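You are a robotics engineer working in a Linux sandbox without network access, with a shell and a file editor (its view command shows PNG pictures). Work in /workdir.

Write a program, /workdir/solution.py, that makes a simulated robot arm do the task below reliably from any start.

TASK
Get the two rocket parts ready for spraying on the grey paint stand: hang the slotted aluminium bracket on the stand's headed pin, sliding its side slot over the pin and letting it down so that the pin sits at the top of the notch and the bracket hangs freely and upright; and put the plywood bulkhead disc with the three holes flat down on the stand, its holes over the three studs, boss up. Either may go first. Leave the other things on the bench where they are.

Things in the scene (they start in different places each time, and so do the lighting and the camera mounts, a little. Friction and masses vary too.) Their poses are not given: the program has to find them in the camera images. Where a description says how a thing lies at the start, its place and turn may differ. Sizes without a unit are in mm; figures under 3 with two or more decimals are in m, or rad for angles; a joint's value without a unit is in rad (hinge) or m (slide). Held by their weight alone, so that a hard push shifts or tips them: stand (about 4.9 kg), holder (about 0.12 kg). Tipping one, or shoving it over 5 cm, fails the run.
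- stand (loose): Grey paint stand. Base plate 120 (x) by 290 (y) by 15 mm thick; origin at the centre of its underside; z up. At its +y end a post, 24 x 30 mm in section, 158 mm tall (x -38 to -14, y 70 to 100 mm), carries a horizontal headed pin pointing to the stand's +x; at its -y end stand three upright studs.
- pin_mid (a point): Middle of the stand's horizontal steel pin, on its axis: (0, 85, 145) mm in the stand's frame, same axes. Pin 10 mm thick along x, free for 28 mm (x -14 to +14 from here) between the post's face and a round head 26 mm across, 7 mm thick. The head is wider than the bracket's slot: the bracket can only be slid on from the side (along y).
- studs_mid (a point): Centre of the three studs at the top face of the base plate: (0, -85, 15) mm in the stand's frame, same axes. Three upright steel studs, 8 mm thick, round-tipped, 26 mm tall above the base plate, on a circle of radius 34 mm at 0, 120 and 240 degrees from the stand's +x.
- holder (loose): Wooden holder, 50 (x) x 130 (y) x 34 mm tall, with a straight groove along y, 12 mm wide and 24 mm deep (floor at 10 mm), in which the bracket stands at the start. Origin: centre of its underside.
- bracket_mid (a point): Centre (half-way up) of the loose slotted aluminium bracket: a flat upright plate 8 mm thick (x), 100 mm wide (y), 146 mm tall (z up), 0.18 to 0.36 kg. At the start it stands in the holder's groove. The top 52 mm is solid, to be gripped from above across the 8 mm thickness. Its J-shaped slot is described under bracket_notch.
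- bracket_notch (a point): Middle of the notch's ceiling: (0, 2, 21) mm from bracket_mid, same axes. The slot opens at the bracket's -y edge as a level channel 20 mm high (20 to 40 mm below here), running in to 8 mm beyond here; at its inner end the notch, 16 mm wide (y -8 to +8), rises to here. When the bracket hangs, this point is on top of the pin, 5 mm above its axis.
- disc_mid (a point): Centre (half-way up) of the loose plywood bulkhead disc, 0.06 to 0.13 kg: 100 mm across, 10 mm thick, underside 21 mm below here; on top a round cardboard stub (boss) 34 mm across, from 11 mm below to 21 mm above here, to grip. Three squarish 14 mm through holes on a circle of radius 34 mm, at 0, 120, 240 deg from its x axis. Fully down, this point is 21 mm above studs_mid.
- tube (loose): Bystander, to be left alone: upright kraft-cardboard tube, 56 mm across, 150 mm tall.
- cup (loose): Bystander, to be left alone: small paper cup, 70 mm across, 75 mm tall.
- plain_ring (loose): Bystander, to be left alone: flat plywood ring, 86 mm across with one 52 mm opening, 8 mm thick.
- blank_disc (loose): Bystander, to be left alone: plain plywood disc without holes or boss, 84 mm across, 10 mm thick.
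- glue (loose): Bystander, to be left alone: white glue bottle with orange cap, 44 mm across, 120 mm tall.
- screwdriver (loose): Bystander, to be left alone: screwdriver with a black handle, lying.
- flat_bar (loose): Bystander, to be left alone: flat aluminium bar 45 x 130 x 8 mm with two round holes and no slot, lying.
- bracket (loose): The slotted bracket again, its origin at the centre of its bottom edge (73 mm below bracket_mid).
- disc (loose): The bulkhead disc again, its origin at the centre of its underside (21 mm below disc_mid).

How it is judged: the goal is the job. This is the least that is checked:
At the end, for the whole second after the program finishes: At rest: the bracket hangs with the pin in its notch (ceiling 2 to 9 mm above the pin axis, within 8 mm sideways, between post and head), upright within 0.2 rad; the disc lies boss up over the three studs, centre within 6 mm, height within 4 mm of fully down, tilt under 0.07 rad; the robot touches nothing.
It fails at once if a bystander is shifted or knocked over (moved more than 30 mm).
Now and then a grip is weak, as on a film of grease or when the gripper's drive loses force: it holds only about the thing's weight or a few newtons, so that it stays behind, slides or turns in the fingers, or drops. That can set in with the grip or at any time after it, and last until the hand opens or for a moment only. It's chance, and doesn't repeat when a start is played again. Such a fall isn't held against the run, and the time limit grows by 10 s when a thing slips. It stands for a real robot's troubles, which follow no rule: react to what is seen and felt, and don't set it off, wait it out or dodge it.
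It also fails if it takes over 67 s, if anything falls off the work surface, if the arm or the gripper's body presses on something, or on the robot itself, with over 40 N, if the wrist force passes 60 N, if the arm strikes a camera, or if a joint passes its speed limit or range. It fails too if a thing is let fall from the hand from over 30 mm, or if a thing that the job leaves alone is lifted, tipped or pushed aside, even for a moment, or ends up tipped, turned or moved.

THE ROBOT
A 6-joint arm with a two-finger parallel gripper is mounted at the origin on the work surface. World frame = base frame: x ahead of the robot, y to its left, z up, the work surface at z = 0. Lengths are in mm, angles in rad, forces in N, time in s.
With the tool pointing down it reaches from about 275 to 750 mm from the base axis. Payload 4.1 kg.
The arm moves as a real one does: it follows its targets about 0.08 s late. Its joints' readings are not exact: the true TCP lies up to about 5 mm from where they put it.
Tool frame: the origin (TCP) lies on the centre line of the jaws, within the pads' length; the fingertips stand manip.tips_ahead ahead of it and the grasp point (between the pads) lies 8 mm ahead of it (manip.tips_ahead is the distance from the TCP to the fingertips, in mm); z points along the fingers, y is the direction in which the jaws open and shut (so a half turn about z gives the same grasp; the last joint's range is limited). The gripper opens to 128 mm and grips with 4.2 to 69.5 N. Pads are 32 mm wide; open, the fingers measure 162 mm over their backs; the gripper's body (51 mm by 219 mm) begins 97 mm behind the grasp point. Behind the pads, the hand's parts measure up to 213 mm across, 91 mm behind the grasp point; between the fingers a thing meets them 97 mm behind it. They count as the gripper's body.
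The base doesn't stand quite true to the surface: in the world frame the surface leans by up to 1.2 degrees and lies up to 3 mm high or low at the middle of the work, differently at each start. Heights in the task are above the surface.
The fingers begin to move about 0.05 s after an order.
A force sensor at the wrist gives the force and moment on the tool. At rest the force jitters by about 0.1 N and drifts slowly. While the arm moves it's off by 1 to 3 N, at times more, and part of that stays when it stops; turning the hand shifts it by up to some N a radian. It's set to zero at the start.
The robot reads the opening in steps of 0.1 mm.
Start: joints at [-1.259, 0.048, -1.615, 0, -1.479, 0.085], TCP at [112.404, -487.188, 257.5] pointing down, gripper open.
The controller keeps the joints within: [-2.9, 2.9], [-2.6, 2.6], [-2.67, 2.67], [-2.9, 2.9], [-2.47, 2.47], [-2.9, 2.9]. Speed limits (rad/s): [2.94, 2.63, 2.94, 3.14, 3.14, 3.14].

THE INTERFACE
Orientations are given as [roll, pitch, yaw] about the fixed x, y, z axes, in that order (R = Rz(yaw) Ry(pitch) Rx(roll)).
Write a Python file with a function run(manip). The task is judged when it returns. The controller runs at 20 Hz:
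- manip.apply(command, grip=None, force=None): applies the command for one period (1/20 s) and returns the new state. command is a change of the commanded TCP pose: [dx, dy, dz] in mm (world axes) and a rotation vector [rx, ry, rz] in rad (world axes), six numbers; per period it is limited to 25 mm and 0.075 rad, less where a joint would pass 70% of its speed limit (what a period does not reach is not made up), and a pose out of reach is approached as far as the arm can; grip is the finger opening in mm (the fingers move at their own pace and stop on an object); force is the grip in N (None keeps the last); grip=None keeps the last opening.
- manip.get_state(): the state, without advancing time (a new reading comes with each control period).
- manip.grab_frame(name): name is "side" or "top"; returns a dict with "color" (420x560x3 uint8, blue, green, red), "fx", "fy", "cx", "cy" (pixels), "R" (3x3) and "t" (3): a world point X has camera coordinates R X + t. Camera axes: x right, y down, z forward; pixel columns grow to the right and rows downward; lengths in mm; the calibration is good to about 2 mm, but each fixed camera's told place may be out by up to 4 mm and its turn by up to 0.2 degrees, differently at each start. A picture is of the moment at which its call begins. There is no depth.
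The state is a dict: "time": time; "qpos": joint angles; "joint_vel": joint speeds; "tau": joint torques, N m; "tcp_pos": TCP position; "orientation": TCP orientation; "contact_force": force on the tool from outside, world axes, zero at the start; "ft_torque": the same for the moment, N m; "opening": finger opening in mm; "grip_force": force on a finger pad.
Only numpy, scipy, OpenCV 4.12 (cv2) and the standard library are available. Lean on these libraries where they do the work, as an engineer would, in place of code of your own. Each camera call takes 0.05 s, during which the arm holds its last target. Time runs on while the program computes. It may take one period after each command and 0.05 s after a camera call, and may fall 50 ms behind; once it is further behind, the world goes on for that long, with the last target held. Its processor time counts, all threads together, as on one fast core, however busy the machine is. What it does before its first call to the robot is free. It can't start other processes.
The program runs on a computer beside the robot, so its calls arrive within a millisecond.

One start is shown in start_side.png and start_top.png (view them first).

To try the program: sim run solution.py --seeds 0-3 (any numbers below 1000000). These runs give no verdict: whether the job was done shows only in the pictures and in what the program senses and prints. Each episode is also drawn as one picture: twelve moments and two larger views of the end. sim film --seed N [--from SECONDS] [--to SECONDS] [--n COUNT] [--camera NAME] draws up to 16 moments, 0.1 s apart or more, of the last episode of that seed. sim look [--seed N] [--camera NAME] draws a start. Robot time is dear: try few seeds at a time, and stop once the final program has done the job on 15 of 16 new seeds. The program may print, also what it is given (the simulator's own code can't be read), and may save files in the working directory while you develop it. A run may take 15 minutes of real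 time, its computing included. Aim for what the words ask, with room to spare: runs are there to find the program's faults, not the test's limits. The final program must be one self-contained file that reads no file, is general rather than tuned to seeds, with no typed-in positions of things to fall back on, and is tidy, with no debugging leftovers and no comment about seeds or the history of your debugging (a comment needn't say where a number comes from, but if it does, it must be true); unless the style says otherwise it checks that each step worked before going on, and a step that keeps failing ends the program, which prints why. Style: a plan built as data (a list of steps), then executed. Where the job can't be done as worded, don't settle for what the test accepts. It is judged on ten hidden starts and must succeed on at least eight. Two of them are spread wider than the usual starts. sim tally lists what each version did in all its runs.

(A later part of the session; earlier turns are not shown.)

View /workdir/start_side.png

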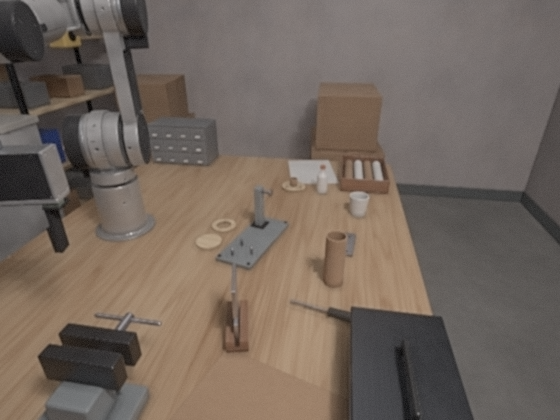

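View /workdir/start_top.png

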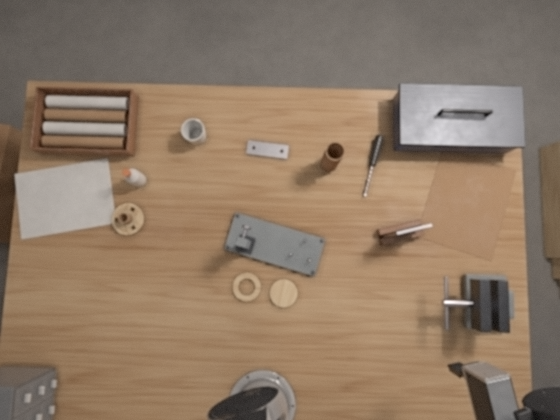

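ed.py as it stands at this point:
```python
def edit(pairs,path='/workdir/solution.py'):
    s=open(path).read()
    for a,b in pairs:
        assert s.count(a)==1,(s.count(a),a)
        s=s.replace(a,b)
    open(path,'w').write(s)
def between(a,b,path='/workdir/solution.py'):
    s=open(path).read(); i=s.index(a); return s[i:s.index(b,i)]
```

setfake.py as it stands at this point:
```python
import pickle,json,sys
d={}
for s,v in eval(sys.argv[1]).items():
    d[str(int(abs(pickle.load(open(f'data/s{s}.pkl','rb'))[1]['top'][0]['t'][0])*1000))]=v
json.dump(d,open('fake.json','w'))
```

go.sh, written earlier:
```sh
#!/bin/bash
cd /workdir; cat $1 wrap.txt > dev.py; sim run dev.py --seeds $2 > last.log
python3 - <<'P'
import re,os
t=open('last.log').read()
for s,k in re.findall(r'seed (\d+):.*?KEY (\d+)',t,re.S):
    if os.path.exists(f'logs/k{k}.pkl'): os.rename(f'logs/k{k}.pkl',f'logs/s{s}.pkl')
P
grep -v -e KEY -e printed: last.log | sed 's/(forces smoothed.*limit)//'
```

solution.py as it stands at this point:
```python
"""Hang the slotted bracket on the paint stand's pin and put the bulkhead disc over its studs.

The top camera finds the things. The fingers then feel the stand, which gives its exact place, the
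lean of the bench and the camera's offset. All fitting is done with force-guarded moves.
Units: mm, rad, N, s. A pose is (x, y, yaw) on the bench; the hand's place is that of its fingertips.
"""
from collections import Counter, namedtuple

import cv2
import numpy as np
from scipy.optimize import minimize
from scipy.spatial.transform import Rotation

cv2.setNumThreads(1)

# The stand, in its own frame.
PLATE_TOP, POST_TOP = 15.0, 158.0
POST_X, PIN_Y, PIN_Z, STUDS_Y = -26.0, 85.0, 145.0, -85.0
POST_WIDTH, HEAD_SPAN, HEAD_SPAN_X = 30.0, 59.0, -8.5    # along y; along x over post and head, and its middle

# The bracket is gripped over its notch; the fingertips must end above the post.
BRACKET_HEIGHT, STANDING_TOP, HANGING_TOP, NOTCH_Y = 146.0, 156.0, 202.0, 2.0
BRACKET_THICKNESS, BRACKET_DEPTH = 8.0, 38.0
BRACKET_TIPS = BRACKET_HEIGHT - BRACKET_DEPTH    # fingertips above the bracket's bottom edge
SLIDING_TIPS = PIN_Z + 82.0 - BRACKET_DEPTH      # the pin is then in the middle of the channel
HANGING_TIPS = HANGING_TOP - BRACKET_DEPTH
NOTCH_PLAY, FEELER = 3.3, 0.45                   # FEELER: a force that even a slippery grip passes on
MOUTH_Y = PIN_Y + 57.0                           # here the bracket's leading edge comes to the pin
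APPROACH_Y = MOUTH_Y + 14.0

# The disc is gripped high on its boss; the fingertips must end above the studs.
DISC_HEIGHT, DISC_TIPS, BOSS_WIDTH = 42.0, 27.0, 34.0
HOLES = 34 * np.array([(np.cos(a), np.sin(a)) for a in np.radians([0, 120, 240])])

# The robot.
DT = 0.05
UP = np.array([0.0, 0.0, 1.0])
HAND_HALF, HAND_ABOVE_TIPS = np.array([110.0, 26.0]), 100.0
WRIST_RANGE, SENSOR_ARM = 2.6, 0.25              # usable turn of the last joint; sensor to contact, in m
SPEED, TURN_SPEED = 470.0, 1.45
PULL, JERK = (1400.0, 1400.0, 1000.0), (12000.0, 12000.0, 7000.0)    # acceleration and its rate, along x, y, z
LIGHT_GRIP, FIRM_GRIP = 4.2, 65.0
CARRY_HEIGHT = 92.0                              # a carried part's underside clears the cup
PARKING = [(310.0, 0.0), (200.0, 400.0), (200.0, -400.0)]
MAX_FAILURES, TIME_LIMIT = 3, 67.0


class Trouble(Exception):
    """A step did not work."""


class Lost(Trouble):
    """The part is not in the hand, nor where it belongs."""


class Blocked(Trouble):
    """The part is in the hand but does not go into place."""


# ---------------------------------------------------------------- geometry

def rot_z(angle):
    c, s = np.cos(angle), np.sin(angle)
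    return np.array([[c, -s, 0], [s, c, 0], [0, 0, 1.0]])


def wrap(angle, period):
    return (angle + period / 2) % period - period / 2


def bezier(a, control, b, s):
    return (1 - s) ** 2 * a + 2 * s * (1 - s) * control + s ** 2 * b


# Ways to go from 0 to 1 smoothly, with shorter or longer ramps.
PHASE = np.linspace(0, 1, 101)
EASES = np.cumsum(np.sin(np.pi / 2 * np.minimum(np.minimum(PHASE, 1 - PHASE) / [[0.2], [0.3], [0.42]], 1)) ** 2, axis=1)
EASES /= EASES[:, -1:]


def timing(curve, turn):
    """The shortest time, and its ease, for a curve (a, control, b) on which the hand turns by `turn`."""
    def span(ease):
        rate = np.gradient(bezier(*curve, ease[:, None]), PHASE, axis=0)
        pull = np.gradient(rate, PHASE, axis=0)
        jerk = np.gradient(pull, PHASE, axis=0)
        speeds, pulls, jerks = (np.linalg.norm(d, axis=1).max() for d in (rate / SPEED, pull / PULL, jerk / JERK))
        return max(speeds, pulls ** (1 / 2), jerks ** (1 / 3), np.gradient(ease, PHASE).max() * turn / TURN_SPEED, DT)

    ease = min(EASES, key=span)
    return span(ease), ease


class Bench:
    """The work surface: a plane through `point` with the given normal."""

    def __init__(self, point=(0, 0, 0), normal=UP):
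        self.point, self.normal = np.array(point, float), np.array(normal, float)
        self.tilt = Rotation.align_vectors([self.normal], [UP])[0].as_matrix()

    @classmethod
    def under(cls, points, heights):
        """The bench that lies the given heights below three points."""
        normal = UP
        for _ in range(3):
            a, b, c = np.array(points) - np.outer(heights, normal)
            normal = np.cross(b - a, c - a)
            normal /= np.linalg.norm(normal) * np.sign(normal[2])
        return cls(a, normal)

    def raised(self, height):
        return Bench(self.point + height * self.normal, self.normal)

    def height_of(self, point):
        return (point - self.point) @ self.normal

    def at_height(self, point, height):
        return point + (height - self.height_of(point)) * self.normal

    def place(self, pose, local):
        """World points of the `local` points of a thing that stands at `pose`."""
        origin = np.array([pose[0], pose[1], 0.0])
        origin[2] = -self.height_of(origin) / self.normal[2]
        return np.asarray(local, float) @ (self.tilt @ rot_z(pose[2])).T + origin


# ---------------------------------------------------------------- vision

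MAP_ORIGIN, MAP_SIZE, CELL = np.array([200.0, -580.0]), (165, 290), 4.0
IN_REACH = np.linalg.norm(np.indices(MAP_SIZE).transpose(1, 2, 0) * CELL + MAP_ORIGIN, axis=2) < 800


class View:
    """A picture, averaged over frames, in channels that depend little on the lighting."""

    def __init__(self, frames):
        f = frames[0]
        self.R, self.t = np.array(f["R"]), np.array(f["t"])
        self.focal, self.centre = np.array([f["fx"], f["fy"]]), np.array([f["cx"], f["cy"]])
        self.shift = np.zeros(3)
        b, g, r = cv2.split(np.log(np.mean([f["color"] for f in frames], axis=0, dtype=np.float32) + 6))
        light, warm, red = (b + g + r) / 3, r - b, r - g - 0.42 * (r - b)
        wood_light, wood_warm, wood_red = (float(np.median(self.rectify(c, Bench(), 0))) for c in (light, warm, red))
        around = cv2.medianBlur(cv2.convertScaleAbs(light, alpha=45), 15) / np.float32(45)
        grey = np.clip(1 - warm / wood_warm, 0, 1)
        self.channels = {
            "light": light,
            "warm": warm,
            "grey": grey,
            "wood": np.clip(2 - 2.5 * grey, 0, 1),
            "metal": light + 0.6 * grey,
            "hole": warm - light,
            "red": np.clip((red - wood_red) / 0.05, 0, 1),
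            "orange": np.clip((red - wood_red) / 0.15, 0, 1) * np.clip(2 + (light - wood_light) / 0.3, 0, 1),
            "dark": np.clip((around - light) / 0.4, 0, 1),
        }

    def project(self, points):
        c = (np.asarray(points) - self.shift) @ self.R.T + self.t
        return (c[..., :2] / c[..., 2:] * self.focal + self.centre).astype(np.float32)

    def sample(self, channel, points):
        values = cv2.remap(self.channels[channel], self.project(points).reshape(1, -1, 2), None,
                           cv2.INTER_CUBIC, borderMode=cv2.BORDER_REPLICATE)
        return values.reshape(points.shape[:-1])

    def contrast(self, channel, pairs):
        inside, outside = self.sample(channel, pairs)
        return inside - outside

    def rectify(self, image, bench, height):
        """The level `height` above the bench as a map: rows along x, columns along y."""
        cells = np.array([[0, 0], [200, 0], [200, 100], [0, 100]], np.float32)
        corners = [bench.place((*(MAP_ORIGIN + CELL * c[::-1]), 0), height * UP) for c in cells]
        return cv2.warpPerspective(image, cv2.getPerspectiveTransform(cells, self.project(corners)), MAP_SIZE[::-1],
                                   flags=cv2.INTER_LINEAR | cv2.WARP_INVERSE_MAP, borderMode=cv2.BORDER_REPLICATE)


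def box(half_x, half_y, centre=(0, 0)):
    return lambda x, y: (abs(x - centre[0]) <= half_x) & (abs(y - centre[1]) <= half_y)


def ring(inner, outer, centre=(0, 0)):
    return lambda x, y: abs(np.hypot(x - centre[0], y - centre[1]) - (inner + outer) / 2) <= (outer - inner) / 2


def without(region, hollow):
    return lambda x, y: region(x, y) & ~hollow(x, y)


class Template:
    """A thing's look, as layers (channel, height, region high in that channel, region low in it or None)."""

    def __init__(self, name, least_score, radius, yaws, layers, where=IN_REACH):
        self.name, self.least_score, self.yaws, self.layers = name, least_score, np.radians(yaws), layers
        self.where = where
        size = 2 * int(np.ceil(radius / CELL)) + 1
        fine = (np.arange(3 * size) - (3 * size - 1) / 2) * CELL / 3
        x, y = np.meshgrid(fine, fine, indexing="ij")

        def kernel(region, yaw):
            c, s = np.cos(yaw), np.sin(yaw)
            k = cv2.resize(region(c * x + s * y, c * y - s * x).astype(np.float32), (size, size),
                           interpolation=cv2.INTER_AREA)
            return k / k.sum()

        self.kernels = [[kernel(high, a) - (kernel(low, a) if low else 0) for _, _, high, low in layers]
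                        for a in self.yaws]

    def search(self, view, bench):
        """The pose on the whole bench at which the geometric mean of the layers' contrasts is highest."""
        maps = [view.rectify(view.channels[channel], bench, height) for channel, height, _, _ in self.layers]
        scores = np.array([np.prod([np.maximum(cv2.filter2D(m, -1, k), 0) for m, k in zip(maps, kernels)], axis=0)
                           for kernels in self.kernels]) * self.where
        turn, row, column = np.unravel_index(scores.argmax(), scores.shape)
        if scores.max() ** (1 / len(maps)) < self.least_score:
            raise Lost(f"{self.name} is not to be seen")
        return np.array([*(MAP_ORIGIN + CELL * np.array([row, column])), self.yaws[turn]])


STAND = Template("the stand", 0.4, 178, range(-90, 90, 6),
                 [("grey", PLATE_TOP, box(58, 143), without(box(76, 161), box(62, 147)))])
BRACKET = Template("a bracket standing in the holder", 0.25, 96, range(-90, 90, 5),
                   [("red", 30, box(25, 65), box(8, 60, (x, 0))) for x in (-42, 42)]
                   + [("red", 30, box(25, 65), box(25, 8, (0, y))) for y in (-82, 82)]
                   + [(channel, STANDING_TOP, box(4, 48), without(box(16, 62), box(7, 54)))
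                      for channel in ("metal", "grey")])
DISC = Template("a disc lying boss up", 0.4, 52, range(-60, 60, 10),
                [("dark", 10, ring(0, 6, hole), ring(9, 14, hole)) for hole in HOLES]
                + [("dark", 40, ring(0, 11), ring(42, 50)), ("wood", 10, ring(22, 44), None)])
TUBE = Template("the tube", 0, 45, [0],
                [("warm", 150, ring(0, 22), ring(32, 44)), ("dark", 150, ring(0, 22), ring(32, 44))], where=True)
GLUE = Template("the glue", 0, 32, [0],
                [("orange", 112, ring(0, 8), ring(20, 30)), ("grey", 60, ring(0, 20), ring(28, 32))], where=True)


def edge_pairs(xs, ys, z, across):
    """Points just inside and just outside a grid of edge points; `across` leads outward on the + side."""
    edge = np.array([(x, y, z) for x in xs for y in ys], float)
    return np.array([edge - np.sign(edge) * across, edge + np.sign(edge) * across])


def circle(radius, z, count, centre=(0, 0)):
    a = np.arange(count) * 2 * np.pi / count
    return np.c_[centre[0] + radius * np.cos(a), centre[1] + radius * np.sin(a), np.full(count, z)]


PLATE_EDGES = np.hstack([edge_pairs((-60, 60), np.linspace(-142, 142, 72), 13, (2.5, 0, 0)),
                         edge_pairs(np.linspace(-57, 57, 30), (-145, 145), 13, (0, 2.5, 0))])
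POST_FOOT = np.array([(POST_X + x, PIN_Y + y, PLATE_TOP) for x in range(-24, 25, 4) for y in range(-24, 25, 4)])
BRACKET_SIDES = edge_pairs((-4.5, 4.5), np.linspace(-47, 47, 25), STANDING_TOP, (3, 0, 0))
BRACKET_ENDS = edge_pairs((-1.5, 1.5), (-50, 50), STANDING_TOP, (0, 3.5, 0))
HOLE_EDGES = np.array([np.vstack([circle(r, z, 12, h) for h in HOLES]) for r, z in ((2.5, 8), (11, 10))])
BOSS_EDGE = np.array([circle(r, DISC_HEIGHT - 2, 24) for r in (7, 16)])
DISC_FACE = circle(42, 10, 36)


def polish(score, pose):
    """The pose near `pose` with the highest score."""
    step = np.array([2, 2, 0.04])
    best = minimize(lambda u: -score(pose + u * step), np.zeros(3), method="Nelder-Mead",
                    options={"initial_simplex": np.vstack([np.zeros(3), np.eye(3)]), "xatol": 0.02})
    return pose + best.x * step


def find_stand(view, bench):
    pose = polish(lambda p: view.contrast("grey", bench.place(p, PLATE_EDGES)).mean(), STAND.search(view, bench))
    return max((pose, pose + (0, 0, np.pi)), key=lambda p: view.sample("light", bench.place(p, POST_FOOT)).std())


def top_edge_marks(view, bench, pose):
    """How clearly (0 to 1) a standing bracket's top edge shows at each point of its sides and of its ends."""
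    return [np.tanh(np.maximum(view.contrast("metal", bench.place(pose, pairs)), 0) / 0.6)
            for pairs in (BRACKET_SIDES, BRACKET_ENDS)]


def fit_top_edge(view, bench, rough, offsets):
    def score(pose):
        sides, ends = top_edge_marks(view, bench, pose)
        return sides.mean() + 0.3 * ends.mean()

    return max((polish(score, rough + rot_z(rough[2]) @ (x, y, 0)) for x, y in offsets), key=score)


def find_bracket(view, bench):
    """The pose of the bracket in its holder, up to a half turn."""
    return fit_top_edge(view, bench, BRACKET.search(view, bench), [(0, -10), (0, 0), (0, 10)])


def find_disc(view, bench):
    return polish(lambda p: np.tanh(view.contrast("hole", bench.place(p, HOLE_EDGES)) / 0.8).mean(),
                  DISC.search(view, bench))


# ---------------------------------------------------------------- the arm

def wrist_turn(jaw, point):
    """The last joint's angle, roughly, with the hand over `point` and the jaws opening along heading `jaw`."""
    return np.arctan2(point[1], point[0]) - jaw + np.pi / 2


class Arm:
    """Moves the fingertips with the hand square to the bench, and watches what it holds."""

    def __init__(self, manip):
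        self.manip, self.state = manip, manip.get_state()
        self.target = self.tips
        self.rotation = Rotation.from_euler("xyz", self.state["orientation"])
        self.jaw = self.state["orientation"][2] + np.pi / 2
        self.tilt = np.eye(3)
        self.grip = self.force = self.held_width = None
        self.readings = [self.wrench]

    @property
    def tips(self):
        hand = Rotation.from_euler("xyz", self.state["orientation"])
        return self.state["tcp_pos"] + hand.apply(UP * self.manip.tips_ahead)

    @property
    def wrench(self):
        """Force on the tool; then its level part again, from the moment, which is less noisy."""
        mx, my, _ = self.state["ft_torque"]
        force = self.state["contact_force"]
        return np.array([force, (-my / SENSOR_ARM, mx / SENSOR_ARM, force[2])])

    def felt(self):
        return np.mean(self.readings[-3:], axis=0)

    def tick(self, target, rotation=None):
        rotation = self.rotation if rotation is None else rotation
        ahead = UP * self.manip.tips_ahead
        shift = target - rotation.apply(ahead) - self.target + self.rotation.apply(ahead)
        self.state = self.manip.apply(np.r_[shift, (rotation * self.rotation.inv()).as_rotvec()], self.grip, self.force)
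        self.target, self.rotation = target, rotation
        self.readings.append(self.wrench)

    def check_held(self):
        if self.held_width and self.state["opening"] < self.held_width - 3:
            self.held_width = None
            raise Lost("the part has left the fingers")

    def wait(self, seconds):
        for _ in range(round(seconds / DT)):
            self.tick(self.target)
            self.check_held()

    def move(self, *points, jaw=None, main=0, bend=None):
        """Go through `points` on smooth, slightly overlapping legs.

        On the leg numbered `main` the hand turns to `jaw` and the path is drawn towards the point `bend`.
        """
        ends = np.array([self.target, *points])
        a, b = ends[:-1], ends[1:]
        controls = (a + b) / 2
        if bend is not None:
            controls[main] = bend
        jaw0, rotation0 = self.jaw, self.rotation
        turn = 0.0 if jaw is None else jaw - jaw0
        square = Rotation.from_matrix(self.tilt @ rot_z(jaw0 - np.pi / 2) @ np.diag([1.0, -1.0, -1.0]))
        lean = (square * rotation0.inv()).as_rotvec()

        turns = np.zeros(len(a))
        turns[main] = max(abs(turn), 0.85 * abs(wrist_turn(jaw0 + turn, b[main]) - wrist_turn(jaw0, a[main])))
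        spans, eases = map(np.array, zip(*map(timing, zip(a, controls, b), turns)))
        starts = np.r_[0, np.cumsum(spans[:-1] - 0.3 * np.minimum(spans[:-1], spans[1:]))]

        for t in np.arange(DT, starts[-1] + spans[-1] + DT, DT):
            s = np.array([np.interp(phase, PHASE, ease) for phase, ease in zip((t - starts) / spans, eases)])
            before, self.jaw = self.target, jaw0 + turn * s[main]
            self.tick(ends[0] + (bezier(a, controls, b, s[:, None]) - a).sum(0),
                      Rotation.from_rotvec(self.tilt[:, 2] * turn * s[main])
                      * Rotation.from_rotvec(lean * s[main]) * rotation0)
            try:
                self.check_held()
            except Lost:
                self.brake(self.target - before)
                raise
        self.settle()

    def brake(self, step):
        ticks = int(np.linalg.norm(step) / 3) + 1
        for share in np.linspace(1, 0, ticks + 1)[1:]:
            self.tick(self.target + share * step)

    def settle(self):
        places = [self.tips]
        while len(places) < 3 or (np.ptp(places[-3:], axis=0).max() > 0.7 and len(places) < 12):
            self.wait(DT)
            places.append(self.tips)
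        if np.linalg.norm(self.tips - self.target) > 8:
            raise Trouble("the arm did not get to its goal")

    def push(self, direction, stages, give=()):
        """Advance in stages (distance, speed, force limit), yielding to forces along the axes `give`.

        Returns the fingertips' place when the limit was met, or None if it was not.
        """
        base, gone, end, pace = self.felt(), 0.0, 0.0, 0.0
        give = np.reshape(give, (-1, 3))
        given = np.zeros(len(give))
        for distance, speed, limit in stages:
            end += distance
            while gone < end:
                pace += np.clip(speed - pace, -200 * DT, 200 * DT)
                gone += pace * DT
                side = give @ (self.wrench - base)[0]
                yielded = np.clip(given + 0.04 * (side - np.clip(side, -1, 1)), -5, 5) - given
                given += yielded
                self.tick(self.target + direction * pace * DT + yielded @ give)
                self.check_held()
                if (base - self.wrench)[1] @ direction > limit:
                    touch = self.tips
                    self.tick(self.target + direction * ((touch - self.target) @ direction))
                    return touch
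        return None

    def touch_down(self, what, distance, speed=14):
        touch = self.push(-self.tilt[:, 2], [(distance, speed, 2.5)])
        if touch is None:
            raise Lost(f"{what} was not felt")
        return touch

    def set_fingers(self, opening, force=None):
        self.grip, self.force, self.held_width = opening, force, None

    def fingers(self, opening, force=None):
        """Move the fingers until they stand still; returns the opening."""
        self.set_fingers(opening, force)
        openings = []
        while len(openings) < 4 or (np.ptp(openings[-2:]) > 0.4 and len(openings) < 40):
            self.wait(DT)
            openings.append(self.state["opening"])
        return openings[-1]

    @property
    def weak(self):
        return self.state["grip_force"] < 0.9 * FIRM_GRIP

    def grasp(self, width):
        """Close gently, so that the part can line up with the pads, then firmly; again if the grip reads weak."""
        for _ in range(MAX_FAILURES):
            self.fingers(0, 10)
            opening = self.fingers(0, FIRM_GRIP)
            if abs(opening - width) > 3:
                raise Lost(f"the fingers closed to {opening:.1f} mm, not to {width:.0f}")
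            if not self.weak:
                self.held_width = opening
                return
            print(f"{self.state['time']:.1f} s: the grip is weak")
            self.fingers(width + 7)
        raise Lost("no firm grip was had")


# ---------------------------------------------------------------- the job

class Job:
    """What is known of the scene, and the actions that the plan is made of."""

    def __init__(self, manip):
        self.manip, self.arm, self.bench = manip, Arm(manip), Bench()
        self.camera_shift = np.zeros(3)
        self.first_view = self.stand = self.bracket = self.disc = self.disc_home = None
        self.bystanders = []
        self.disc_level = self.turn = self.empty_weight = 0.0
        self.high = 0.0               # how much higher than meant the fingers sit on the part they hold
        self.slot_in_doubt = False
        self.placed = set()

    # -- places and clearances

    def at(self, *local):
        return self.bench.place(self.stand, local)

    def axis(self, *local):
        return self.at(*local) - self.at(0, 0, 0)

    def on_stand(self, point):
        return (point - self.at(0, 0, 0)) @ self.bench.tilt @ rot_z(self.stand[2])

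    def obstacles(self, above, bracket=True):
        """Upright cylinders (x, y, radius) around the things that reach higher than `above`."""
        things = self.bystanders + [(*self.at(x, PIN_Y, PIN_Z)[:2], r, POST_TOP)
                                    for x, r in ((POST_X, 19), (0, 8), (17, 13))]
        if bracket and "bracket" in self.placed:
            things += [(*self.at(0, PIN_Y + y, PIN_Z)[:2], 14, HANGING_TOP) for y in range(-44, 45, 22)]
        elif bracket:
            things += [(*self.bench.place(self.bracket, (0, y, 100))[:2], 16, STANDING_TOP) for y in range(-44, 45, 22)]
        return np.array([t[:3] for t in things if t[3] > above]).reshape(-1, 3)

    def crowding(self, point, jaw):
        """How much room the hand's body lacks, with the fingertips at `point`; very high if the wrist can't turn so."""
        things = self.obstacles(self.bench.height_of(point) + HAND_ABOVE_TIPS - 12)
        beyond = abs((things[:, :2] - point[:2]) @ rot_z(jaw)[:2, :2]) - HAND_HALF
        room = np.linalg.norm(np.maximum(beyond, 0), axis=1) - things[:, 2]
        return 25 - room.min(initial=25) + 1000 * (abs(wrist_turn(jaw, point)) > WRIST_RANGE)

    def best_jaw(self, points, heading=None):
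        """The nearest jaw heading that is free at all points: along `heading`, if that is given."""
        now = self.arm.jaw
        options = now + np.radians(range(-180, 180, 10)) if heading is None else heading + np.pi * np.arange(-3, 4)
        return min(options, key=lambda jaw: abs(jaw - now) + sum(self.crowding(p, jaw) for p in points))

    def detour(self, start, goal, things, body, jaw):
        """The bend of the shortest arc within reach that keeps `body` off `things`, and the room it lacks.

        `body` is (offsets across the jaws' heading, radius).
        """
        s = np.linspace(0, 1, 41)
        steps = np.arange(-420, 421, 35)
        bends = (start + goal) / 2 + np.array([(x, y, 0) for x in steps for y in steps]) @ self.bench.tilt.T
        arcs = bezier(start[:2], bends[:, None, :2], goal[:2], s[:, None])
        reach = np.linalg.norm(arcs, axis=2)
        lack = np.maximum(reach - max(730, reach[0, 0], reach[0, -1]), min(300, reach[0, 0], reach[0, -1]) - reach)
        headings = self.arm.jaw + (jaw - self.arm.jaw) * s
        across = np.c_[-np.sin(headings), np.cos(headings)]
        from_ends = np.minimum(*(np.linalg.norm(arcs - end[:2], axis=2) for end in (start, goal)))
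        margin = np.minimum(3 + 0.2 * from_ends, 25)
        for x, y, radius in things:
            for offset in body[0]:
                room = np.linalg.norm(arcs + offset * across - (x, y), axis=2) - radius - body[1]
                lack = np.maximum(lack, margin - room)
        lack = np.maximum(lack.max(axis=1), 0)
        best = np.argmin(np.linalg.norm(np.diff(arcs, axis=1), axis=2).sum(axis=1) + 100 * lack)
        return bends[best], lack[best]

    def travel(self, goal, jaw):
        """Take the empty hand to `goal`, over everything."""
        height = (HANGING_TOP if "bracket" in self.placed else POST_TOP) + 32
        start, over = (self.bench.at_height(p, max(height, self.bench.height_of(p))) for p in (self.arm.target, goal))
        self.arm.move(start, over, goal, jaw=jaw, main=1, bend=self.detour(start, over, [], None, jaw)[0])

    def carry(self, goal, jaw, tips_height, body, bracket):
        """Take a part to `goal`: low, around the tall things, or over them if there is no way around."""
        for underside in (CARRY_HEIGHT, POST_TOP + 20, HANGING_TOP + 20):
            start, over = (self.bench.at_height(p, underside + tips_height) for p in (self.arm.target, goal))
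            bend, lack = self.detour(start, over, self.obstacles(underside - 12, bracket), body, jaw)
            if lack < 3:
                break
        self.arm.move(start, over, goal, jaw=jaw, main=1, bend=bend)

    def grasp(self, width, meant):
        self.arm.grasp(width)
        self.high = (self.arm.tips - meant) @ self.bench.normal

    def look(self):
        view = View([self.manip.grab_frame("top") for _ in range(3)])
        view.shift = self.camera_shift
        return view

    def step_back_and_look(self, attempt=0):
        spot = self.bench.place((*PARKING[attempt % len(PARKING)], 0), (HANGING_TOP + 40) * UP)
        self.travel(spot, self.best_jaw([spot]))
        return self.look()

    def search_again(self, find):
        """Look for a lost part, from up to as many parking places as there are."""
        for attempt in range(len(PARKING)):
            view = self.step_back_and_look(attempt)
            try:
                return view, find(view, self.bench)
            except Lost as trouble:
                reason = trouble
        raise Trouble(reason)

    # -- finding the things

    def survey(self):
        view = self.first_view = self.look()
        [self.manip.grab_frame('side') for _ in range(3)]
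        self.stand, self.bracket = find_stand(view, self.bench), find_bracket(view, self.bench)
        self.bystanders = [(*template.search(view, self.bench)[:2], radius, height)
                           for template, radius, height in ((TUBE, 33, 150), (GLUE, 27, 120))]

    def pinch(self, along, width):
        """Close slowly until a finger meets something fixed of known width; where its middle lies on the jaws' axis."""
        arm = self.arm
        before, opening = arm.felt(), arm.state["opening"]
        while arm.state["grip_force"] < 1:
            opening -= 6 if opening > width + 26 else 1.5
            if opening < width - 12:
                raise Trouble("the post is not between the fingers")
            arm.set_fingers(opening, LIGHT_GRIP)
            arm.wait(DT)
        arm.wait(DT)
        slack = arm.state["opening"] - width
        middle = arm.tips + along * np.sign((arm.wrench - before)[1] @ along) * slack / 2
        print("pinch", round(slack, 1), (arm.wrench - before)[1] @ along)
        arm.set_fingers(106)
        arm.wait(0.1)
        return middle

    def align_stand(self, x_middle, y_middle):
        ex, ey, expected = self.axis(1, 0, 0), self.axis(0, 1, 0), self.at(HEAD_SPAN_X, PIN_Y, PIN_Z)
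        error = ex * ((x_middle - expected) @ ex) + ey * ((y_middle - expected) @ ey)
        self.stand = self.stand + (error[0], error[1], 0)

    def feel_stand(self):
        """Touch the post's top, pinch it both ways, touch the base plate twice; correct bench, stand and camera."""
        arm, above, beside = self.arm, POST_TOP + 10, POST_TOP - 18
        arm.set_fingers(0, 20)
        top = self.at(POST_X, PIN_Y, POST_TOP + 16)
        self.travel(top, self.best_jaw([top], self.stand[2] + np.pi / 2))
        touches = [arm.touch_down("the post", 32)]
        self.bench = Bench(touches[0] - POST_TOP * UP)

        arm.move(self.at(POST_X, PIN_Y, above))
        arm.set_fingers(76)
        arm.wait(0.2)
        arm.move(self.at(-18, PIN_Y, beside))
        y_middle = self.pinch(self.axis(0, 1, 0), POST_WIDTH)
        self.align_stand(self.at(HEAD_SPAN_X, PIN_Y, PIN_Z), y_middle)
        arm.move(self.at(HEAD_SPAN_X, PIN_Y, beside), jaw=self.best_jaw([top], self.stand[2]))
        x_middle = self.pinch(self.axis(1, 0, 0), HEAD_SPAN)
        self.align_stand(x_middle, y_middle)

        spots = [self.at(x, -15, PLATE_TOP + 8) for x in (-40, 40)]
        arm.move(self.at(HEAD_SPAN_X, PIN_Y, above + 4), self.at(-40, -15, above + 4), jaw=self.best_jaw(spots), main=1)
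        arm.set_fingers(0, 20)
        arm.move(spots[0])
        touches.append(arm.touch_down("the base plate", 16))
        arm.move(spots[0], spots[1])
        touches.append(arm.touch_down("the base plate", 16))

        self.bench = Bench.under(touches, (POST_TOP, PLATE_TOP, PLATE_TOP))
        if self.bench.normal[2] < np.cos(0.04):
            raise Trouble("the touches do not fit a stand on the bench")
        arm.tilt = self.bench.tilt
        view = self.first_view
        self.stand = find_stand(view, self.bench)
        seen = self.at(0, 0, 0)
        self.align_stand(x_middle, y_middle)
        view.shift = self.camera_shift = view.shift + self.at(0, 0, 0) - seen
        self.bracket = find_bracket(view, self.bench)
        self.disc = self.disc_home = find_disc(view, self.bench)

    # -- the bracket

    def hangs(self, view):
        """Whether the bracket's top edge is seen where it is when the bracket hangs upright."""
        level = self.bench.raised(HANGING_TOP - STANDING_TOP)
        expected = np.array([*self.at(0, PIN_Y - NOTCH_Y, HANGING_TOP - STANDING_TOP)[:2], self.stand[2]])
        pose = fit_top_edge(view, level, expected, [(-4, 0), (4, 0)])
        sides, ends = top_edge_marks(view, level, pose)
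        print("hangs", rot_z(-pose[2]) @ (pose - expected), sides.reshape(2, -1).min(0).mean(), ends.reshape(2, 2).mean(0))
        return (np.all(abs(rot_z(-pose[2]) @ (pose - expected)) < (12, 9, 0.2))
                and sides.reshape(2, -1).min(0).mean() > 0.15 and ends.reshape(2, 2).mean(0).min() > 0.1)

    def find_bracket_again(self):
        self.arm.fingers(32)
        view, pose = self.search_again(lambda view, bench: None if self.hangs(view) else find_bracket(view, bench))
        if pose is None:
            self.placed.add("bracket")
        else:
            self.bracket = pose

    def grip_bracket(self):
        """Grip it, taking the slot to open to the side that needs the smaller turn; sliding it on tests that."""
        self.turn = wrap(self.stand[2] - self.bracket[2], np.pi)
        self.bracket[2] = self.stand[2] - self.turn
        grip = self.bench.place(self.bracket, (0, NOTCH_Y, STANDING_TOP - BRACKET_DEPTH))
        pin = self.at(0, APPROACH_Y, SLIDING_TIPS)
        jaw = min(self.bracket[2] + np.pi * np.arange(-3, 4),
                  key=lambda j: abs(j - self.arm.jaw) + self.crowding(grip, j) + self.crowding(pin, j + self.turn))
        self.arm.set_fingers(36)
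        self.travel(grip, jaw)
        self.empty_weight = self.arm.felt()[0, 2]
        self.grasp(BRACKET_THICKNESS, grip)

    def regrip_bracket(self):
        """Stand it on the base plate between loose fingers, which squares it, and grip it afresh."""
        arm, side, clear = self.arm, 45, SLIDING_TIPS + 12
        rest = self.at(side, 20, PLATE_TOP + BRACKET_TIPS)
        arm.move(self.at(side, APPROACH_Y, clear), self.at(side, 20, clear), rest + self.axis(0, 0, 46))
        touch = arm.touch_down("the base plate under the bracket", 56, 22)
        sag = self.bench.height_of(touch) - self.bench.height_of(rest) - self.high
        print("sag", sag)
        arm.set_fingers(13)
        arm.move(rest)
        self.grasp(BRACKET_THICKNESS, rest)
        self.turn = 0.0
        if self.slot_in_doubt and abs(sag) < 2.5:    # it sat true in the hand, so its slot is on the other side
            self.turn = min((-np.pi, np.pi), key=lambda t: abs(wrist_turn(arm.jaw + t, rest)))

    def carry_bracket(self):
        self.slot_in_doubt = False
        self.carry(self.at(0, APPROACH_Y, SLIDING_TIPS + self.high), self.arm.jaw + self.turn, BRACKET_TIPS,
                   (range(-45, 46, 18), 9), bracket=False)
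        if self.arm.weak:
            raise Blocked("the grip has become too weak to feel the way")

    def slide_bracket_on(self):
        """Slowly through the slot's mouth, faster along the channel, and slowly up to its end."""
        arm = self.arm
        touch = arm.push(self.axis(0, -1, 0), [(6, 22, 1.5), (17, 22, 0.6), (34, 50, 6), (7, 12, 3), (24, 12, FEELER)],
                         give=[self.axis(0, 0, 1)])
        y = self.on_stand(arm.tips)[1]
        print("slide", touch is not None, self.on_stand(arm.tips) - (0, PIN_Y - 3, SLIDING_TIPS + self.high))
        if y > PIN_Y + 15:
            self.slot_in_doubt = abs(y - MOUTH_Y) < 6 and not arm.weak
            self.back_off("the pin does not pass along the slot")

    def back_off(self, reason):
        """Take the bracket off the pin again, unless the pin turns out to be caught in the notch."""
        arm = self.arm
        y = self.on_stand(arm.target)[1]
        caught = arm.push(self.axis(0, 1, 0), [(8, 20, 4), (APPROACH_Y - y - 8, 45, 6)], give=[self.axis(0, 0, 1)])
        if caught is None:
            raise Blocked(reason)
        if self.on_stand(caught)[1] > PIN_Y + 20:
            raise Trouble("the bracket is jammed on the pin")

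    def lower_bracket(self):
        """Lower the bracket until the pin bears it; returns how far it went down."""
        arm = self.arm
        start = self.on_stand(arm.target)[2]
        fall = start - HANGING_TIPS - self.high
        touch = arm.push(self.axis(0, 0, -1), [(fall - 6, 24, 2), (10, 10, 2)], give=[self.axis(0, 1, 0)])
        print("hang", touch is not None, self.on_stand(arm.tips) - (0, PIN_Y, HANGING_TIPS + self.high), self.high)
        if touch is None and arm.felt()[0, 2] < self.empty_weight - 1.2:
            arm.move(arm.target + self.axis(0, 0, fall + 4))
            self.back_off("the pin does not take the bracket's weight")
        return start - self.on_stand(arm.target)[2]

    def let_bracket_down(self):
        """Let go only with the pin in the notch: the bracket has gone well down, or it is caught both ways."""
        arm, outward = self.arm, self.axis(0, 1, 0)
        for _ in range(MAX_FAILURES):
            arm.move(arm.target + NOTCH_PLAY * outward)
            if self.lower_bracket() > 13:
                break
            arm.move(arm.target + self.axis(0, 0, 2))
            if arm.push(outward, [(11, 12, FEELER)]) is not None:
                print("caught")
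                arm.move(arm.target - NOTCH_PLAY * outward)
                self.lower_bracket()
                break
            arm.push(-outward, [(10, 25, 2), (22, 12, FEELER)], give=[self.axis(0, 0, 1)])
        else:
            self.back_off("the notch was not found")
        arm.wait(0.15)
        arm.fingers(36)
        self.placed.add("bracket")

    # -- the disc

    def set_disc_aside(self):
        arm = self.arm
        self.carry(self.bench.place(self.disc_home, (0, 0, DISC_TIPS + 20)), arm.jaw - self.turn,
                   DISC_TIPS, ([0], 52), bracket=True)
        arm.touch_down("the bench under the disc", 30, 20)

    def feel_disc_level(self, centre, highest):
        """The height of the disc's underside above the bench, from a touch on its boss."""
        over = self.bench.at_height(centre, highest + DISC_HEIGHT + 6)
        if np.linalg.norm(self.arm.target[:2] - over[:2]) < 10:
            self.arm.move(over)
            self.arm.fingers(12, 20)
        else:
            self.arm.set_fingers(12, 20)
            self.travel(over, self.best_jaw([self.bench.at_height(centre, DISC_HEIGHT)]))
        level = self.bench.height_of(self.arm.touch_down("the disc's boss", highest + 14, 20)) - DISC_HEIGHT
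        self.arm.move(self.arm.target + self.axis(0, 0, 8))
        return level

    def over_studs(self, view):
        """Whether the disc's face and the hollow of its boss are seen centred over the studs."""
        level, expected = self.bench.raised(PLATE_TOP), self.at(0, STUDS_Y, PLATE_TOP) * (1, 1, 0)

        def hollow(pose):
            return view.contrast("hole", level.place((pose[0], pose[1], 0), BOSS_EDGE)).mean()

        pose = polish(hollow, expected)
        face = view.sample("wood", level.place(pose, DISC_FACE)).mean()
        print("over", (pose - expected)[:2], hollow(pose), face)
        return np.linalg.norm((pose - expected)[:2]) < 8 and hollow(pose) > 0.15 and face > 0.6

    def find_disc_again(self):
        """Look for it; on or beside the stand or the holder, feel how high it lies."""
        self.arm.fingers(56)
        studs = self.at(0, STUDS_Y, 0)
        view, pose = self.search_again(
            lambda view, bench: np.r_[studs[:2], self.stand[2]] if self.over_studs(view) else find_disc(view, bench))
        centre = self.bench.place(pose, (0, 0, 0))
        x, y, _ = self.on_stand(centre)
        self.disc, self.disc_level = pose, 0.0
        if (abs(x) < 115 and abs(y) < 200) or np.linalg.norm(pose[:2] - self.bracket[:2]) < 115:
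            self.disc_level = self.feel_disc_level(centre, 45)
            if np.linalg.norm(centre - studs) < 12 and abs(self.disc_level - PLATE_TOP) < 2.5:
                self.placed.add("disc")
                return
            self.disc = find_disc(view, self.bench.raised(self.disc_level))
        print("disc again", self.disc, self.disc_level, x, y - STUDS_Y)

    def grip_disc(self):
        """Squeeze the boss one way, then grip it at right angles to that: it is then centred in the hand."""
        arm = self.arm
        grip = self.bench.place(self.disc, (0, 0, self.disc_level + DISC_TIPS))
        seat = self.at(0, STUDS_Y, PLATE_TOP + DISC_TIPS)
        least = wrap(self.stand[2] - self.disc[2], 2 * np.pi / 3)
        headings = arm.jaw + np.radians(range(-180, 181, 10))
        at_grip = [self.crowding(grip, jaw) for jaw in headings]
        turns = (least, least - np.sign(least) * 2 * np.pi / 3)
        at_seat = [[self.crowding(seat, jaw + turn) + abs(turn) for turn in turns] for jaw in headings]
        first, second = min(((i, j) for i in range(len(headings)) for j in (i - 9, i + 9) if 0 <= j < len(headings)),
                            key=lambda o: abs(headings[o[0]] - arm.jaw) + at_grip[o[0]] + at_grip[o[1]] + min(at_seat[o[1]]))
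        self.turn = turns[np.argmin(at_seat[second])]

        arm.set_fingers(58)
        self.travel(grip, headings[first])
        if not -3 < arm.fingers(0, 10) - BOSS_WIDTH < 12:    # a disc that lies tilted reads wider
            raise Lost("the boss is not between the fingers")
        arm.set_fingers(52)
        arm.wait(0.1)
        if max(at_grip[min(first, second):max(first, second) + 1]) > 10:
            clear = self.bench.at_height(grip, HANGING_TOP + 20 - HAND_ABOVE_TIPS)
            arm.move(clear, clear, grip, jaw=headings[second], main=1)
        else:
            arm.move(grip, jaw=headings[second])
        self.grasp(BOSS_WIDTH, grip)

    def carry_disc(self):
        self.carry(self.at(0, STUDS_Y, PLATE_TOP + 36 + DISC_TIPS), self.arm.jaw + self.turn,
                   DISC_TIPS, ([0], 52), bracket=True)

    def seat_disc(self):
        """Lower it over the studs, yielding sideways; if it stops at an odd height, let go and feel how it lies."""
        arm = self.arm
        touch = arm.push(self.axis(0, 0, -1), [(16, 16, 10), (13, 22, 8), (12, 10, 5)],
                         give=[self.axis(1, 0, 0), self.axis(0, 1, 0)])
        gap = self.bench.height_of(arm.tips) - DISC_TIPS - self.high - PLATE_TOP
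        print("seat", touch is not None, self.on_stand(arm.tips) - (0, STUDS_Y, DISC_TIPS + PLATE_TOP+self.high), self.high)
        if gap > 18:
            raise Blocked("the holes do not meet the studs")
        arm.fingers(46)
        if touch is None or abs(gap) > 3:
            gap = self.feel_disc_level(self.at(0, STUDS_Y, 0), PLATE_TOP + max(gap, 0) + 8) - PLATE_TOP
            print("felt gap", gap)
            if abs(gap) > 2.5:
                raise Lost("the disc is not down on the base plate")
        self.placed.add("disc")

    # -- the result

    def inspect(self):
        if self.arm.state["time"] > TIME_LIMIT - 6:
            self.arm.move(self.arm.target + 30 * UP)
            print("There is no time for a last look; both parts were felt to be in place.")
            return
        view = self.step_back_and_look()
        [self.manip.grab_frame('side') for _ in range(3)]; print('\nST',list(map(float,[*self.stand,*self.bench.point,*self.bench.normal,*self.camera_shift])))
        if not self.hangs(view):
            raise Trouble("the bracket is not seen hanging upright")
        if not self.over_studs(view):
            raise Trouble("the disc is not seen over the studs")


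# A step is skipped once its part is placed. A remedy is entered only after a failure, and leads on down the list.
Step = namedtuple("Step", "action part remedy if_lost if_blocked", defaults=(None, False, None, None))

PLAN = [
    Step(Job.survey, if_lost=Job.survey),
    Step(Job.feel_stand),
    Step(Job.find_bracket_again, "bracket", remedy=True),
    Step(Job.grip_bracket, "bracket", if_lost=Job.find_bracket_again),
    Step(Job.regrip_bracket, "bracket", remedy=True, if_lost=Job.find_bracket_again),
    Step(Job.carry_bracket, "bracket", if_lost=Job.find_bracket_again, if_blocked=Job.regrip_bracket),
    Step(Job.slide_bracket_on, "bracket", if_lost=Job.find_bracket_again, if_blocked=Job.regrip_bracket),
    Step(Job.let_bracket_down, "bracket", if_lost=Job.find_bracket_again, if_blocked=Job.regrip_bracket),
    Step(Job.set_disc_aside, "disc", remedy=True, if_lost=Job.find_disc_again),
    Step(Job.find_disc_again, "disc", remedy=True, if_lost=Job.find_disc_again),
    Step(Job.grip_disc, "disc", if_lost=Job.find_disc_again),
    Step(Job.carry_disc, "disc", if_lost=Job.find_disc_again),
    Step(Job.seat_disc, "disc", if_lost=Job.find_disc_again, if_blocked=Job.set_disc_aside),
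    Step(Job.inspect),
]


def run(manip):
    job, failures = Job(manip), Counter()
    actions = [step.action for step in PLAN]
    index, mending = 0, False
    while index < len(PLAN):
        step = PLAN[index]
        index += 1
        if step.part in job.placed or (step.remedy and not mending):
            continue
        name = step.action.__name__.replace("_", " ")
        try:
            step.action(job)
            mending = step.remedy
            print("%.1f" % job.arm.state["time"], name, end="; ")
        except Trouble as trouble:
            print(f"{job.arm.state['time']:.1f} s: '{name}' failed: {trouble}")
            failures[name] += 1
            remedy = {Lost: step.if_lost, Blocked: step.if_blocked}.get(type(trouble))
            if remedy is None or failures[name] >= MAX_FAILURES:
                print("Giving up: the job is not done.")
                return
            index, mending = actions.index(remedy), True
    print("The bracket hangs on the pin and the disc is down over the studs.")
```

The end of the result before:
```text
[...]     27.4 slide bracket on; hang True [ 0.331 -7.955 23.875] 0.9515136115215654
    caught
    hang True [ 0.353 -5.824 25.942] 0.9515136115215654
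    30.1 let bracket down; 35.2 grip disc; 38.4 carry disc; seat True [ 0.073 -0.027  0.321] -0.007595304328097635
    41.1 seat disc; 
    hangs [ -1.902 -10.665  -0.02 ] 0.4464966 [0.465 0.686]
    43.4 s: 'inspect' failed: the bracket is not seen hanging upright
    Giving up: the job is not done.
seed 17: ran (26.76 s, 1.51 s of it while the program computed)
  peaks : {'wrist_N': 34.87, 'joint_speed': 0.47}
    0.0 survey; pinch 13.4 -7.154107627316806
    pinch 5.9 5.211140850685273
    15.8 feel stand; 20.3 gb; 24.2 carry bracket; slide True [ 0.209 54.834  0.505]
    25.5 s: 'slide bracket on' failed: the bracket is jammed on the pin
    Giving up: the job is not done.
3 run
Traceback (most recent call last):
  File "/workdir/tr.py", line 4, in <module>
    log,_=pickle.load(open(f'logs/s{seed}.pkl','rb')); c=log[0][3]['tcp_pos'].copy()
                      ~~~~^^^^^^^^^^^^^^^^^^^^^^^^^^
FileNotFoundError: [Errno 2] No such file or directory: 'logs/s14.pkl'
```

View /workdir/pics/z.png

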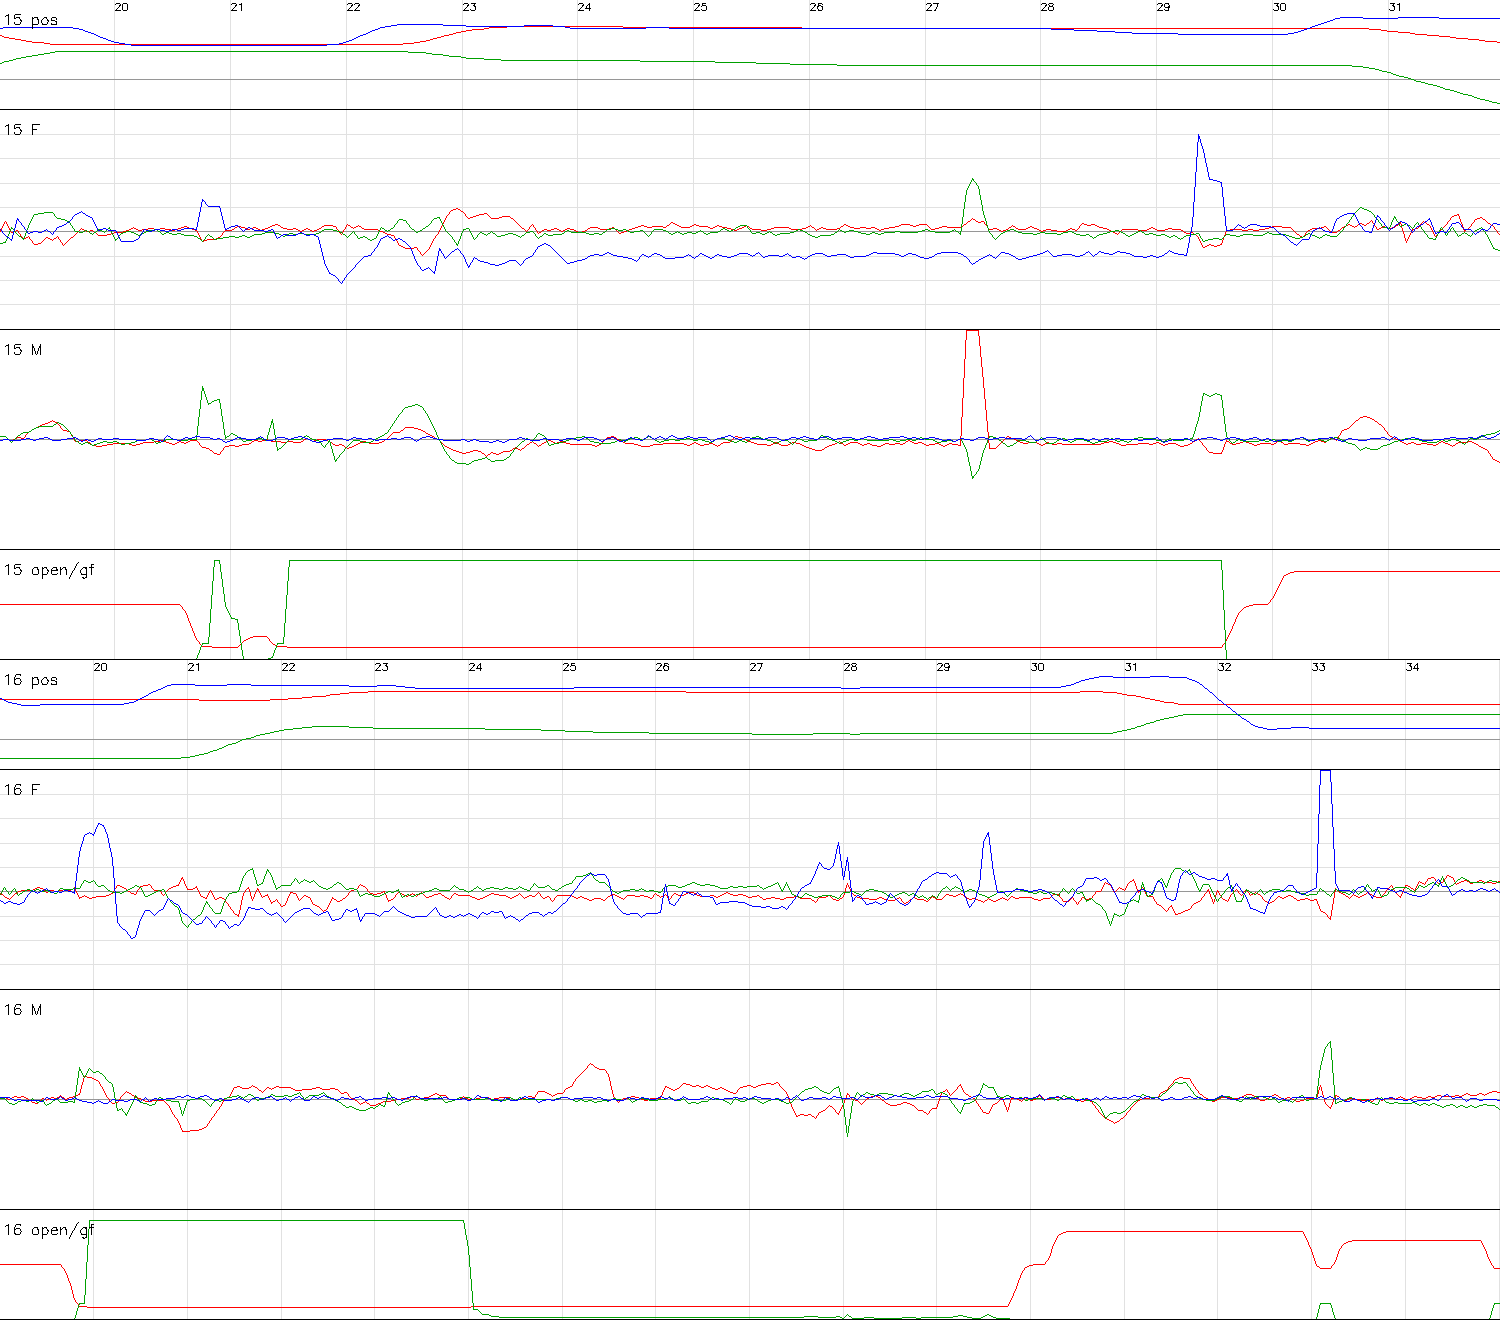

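```bash
cd /workdir; python3 - <<'E'
from ed import *
edit([
("""        y = self.on_stand(arm.target)[1]
        caught = arm.push(self.axis(0, 1, 0), [(8, 20, 4), (APPROACH_Y - y - 8, 45, 6)], give""","""        arm.move(arm.target + self.axis(0, 2, 0))
        y = self.on_stand(arm.target)[1]
        caught = arm.push(self.axis(0, 1, 0), [(10, 20, 4), (APPROACH_Y - y - 10, 45, 6)], give"""),
(between("        arm.wait(0.15)\n        arm.fingers(36)","    # -- the disc"),'''        slipped = arm.weak or abs(self.on_stand(arm.tips)[2] - HANGING_TIPS - self.high) > 2.5
        self.release_bracket()
        if slipped:
            self.centre_bracket()
        self.placed.add("bracket")

    def release_bracket(self):
        self.arm.wait(0.15)
        self.arm.fingers(36)

    def centre_bracket(self):
        """A bracket that slipped may hang askew, with the pin in a corner: hang it again, midway between the walls."""
        arm, outward, grip = self.arm, self.axis(0, 1, 0), self.at(0, PIN_Y, HANGING_TIPS)
        arm.move(grip)
        self.grasp(BRACKET_THICKNESS, grip)
        arm.move(grip + self.axis(0, 0, 5))
        walls = []
        for side in (outward, -outward):
            arm.push(side, [(9, 10, 1.5)])
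            walls.append(arm.tips)
            arm.move(arm.target - side * 2)
        print("walls", [self.on_stand(w)[1] - PIN_Y for w in walls])
        arm.move(arm.target + outward * ((np.mean(walls, axis=0) - arm.target) @ outward))
        arm.push(self.axis(0, 0, -1), [(9, 10, 2)])
        self.release_bracket()

'''),
])
s=open('wrap.txt').read()
s=s.replace("if firm and G['n']==n and t0<=st['time']-G['t']<t0+dur:","if firm and n==(1 if st['opening']<20 else 2) and t0<=st['time']-G['t']<t0+dur and G.setdefault(('n',n,t0),G['n'])==G['n']:")
open('wrap.txt','w').write(s)
E
python3 setfake.py "{15:[(1,0.8,9,1.0)],16:[(1,4.0,9,1.0)],17:[(0,0,0,0)]}"; ./go.sh solution.py 15-17; sim film --seed 16 --from 33.5 --to 36.5 --n 16 --camera top
```

```text
seed 15: ran (42.82 s, 3.42 s of it while the program computed)
  peaks : {'wrist_N': 22.82, 'joint_speed': 0.5}
    0.0 survey; pinch 9.4 -7.159651093799144
    pinch 2.9 6.827080965435236
    16.7 feel stand; 21.0 gb; 23.4 carry bracket; slide False [ -0.022 -13.289   0.018]
    27.6 slide bracket on; hang False [ -0.003 -13.856  -3.491] 1.0750184417312245
    31.6 s: 'let bracket down' failed: the fingers closed to 0.4 mm, not to 8
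    hangs [-2.469 14.975 -0.852] 0.06808826 [0.075 0.67 ]
    hangs [ 7.354 -3.601  0.147] 0.076079786 [0.106 0.   ]
    hangs [ 6.596 -3.71   0.202] 0.076564156 [0.138 0.   ]
    40.7 s: 'find bracket again' failed: a bracket standing in the holder is not to be seen
    Giving up: the job is not done.
seed 16: ran (50.46 s, 1.46 s of it while the program computed)
  peaks : {'wrist_N': 22.1, 'joint_speed': 0.5}
    0.0 survey; pinch 4.8 6.273562408666143
    pinch 1.3 5.579480208469282
    16.1 feel stand; 20.1 gb; 23.6 carry bracket; slide True [-0.036 -9.001  1.203]
    27.4 slide bracket on; hang True [ 0.346 -7.99  24.014] 0.9515864257913769
    caught
    hang True [ 0.383 -5.909 26.105] 0.9515864257913769
    walls [np.float64(5.980210489341317), np.float64(-0.6691580424128034)]
    35.5 let bracket down; 40.7 grip disc; 43.9 carry disc; seat True [ 0.071 -0.003  0.333] -0.022926776101254646
    46.6 seat disc; 
    hangs [-1.588 -3.845 -0.002] 0.41025963 [0.302 0.657]
    over [-0.12  -1.222] 1.2809898 1.001477
    48.9 inspect; The bracket hangs on the pin and the disc is down over the studs.
seed 17: ran (55.28 s, 1.62 s of it while the program computed)
  peaks : {'wrist_N': 34.87, 'joint_speed': 0.47}
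    0.0 survey; pinch 13.4 -7.221031974521604
    pinch 5.9 5.215417119546363
    15.8 feel stand; 20.3 gb; 24.3 carry bracket; slide True [ 0.207 54.691  0.508]
    26.4 s: 'slide bracket on' failed: the pin does not pass along the slot
    sag 0.3326034466526855
    31.4 regrip bracket; 35.1 carry bracket; slide True [0.149 0.241 0.488]
    38.1 slide bracket on; hang True [ 0.207  0.085 -0.328] 0.1920765536286591
    40.7 let bracket down; 46.2 grip disc; 48.8 carry disc; seat True [ 0.217 -0.478  0.862] 0.41700943088723974
    51.4 seat disc; 
    hangs [-1.242 -1.682  0.008] 0.48700944 [0.597 0.634]
    over [-0.106  1.165] 0.8850551 1.0010885
    53.6 inspect; The bracket hangs on the pin and the disc is down over the studs.
3 run
picture: /workdir/pics/part_1_16.png
```

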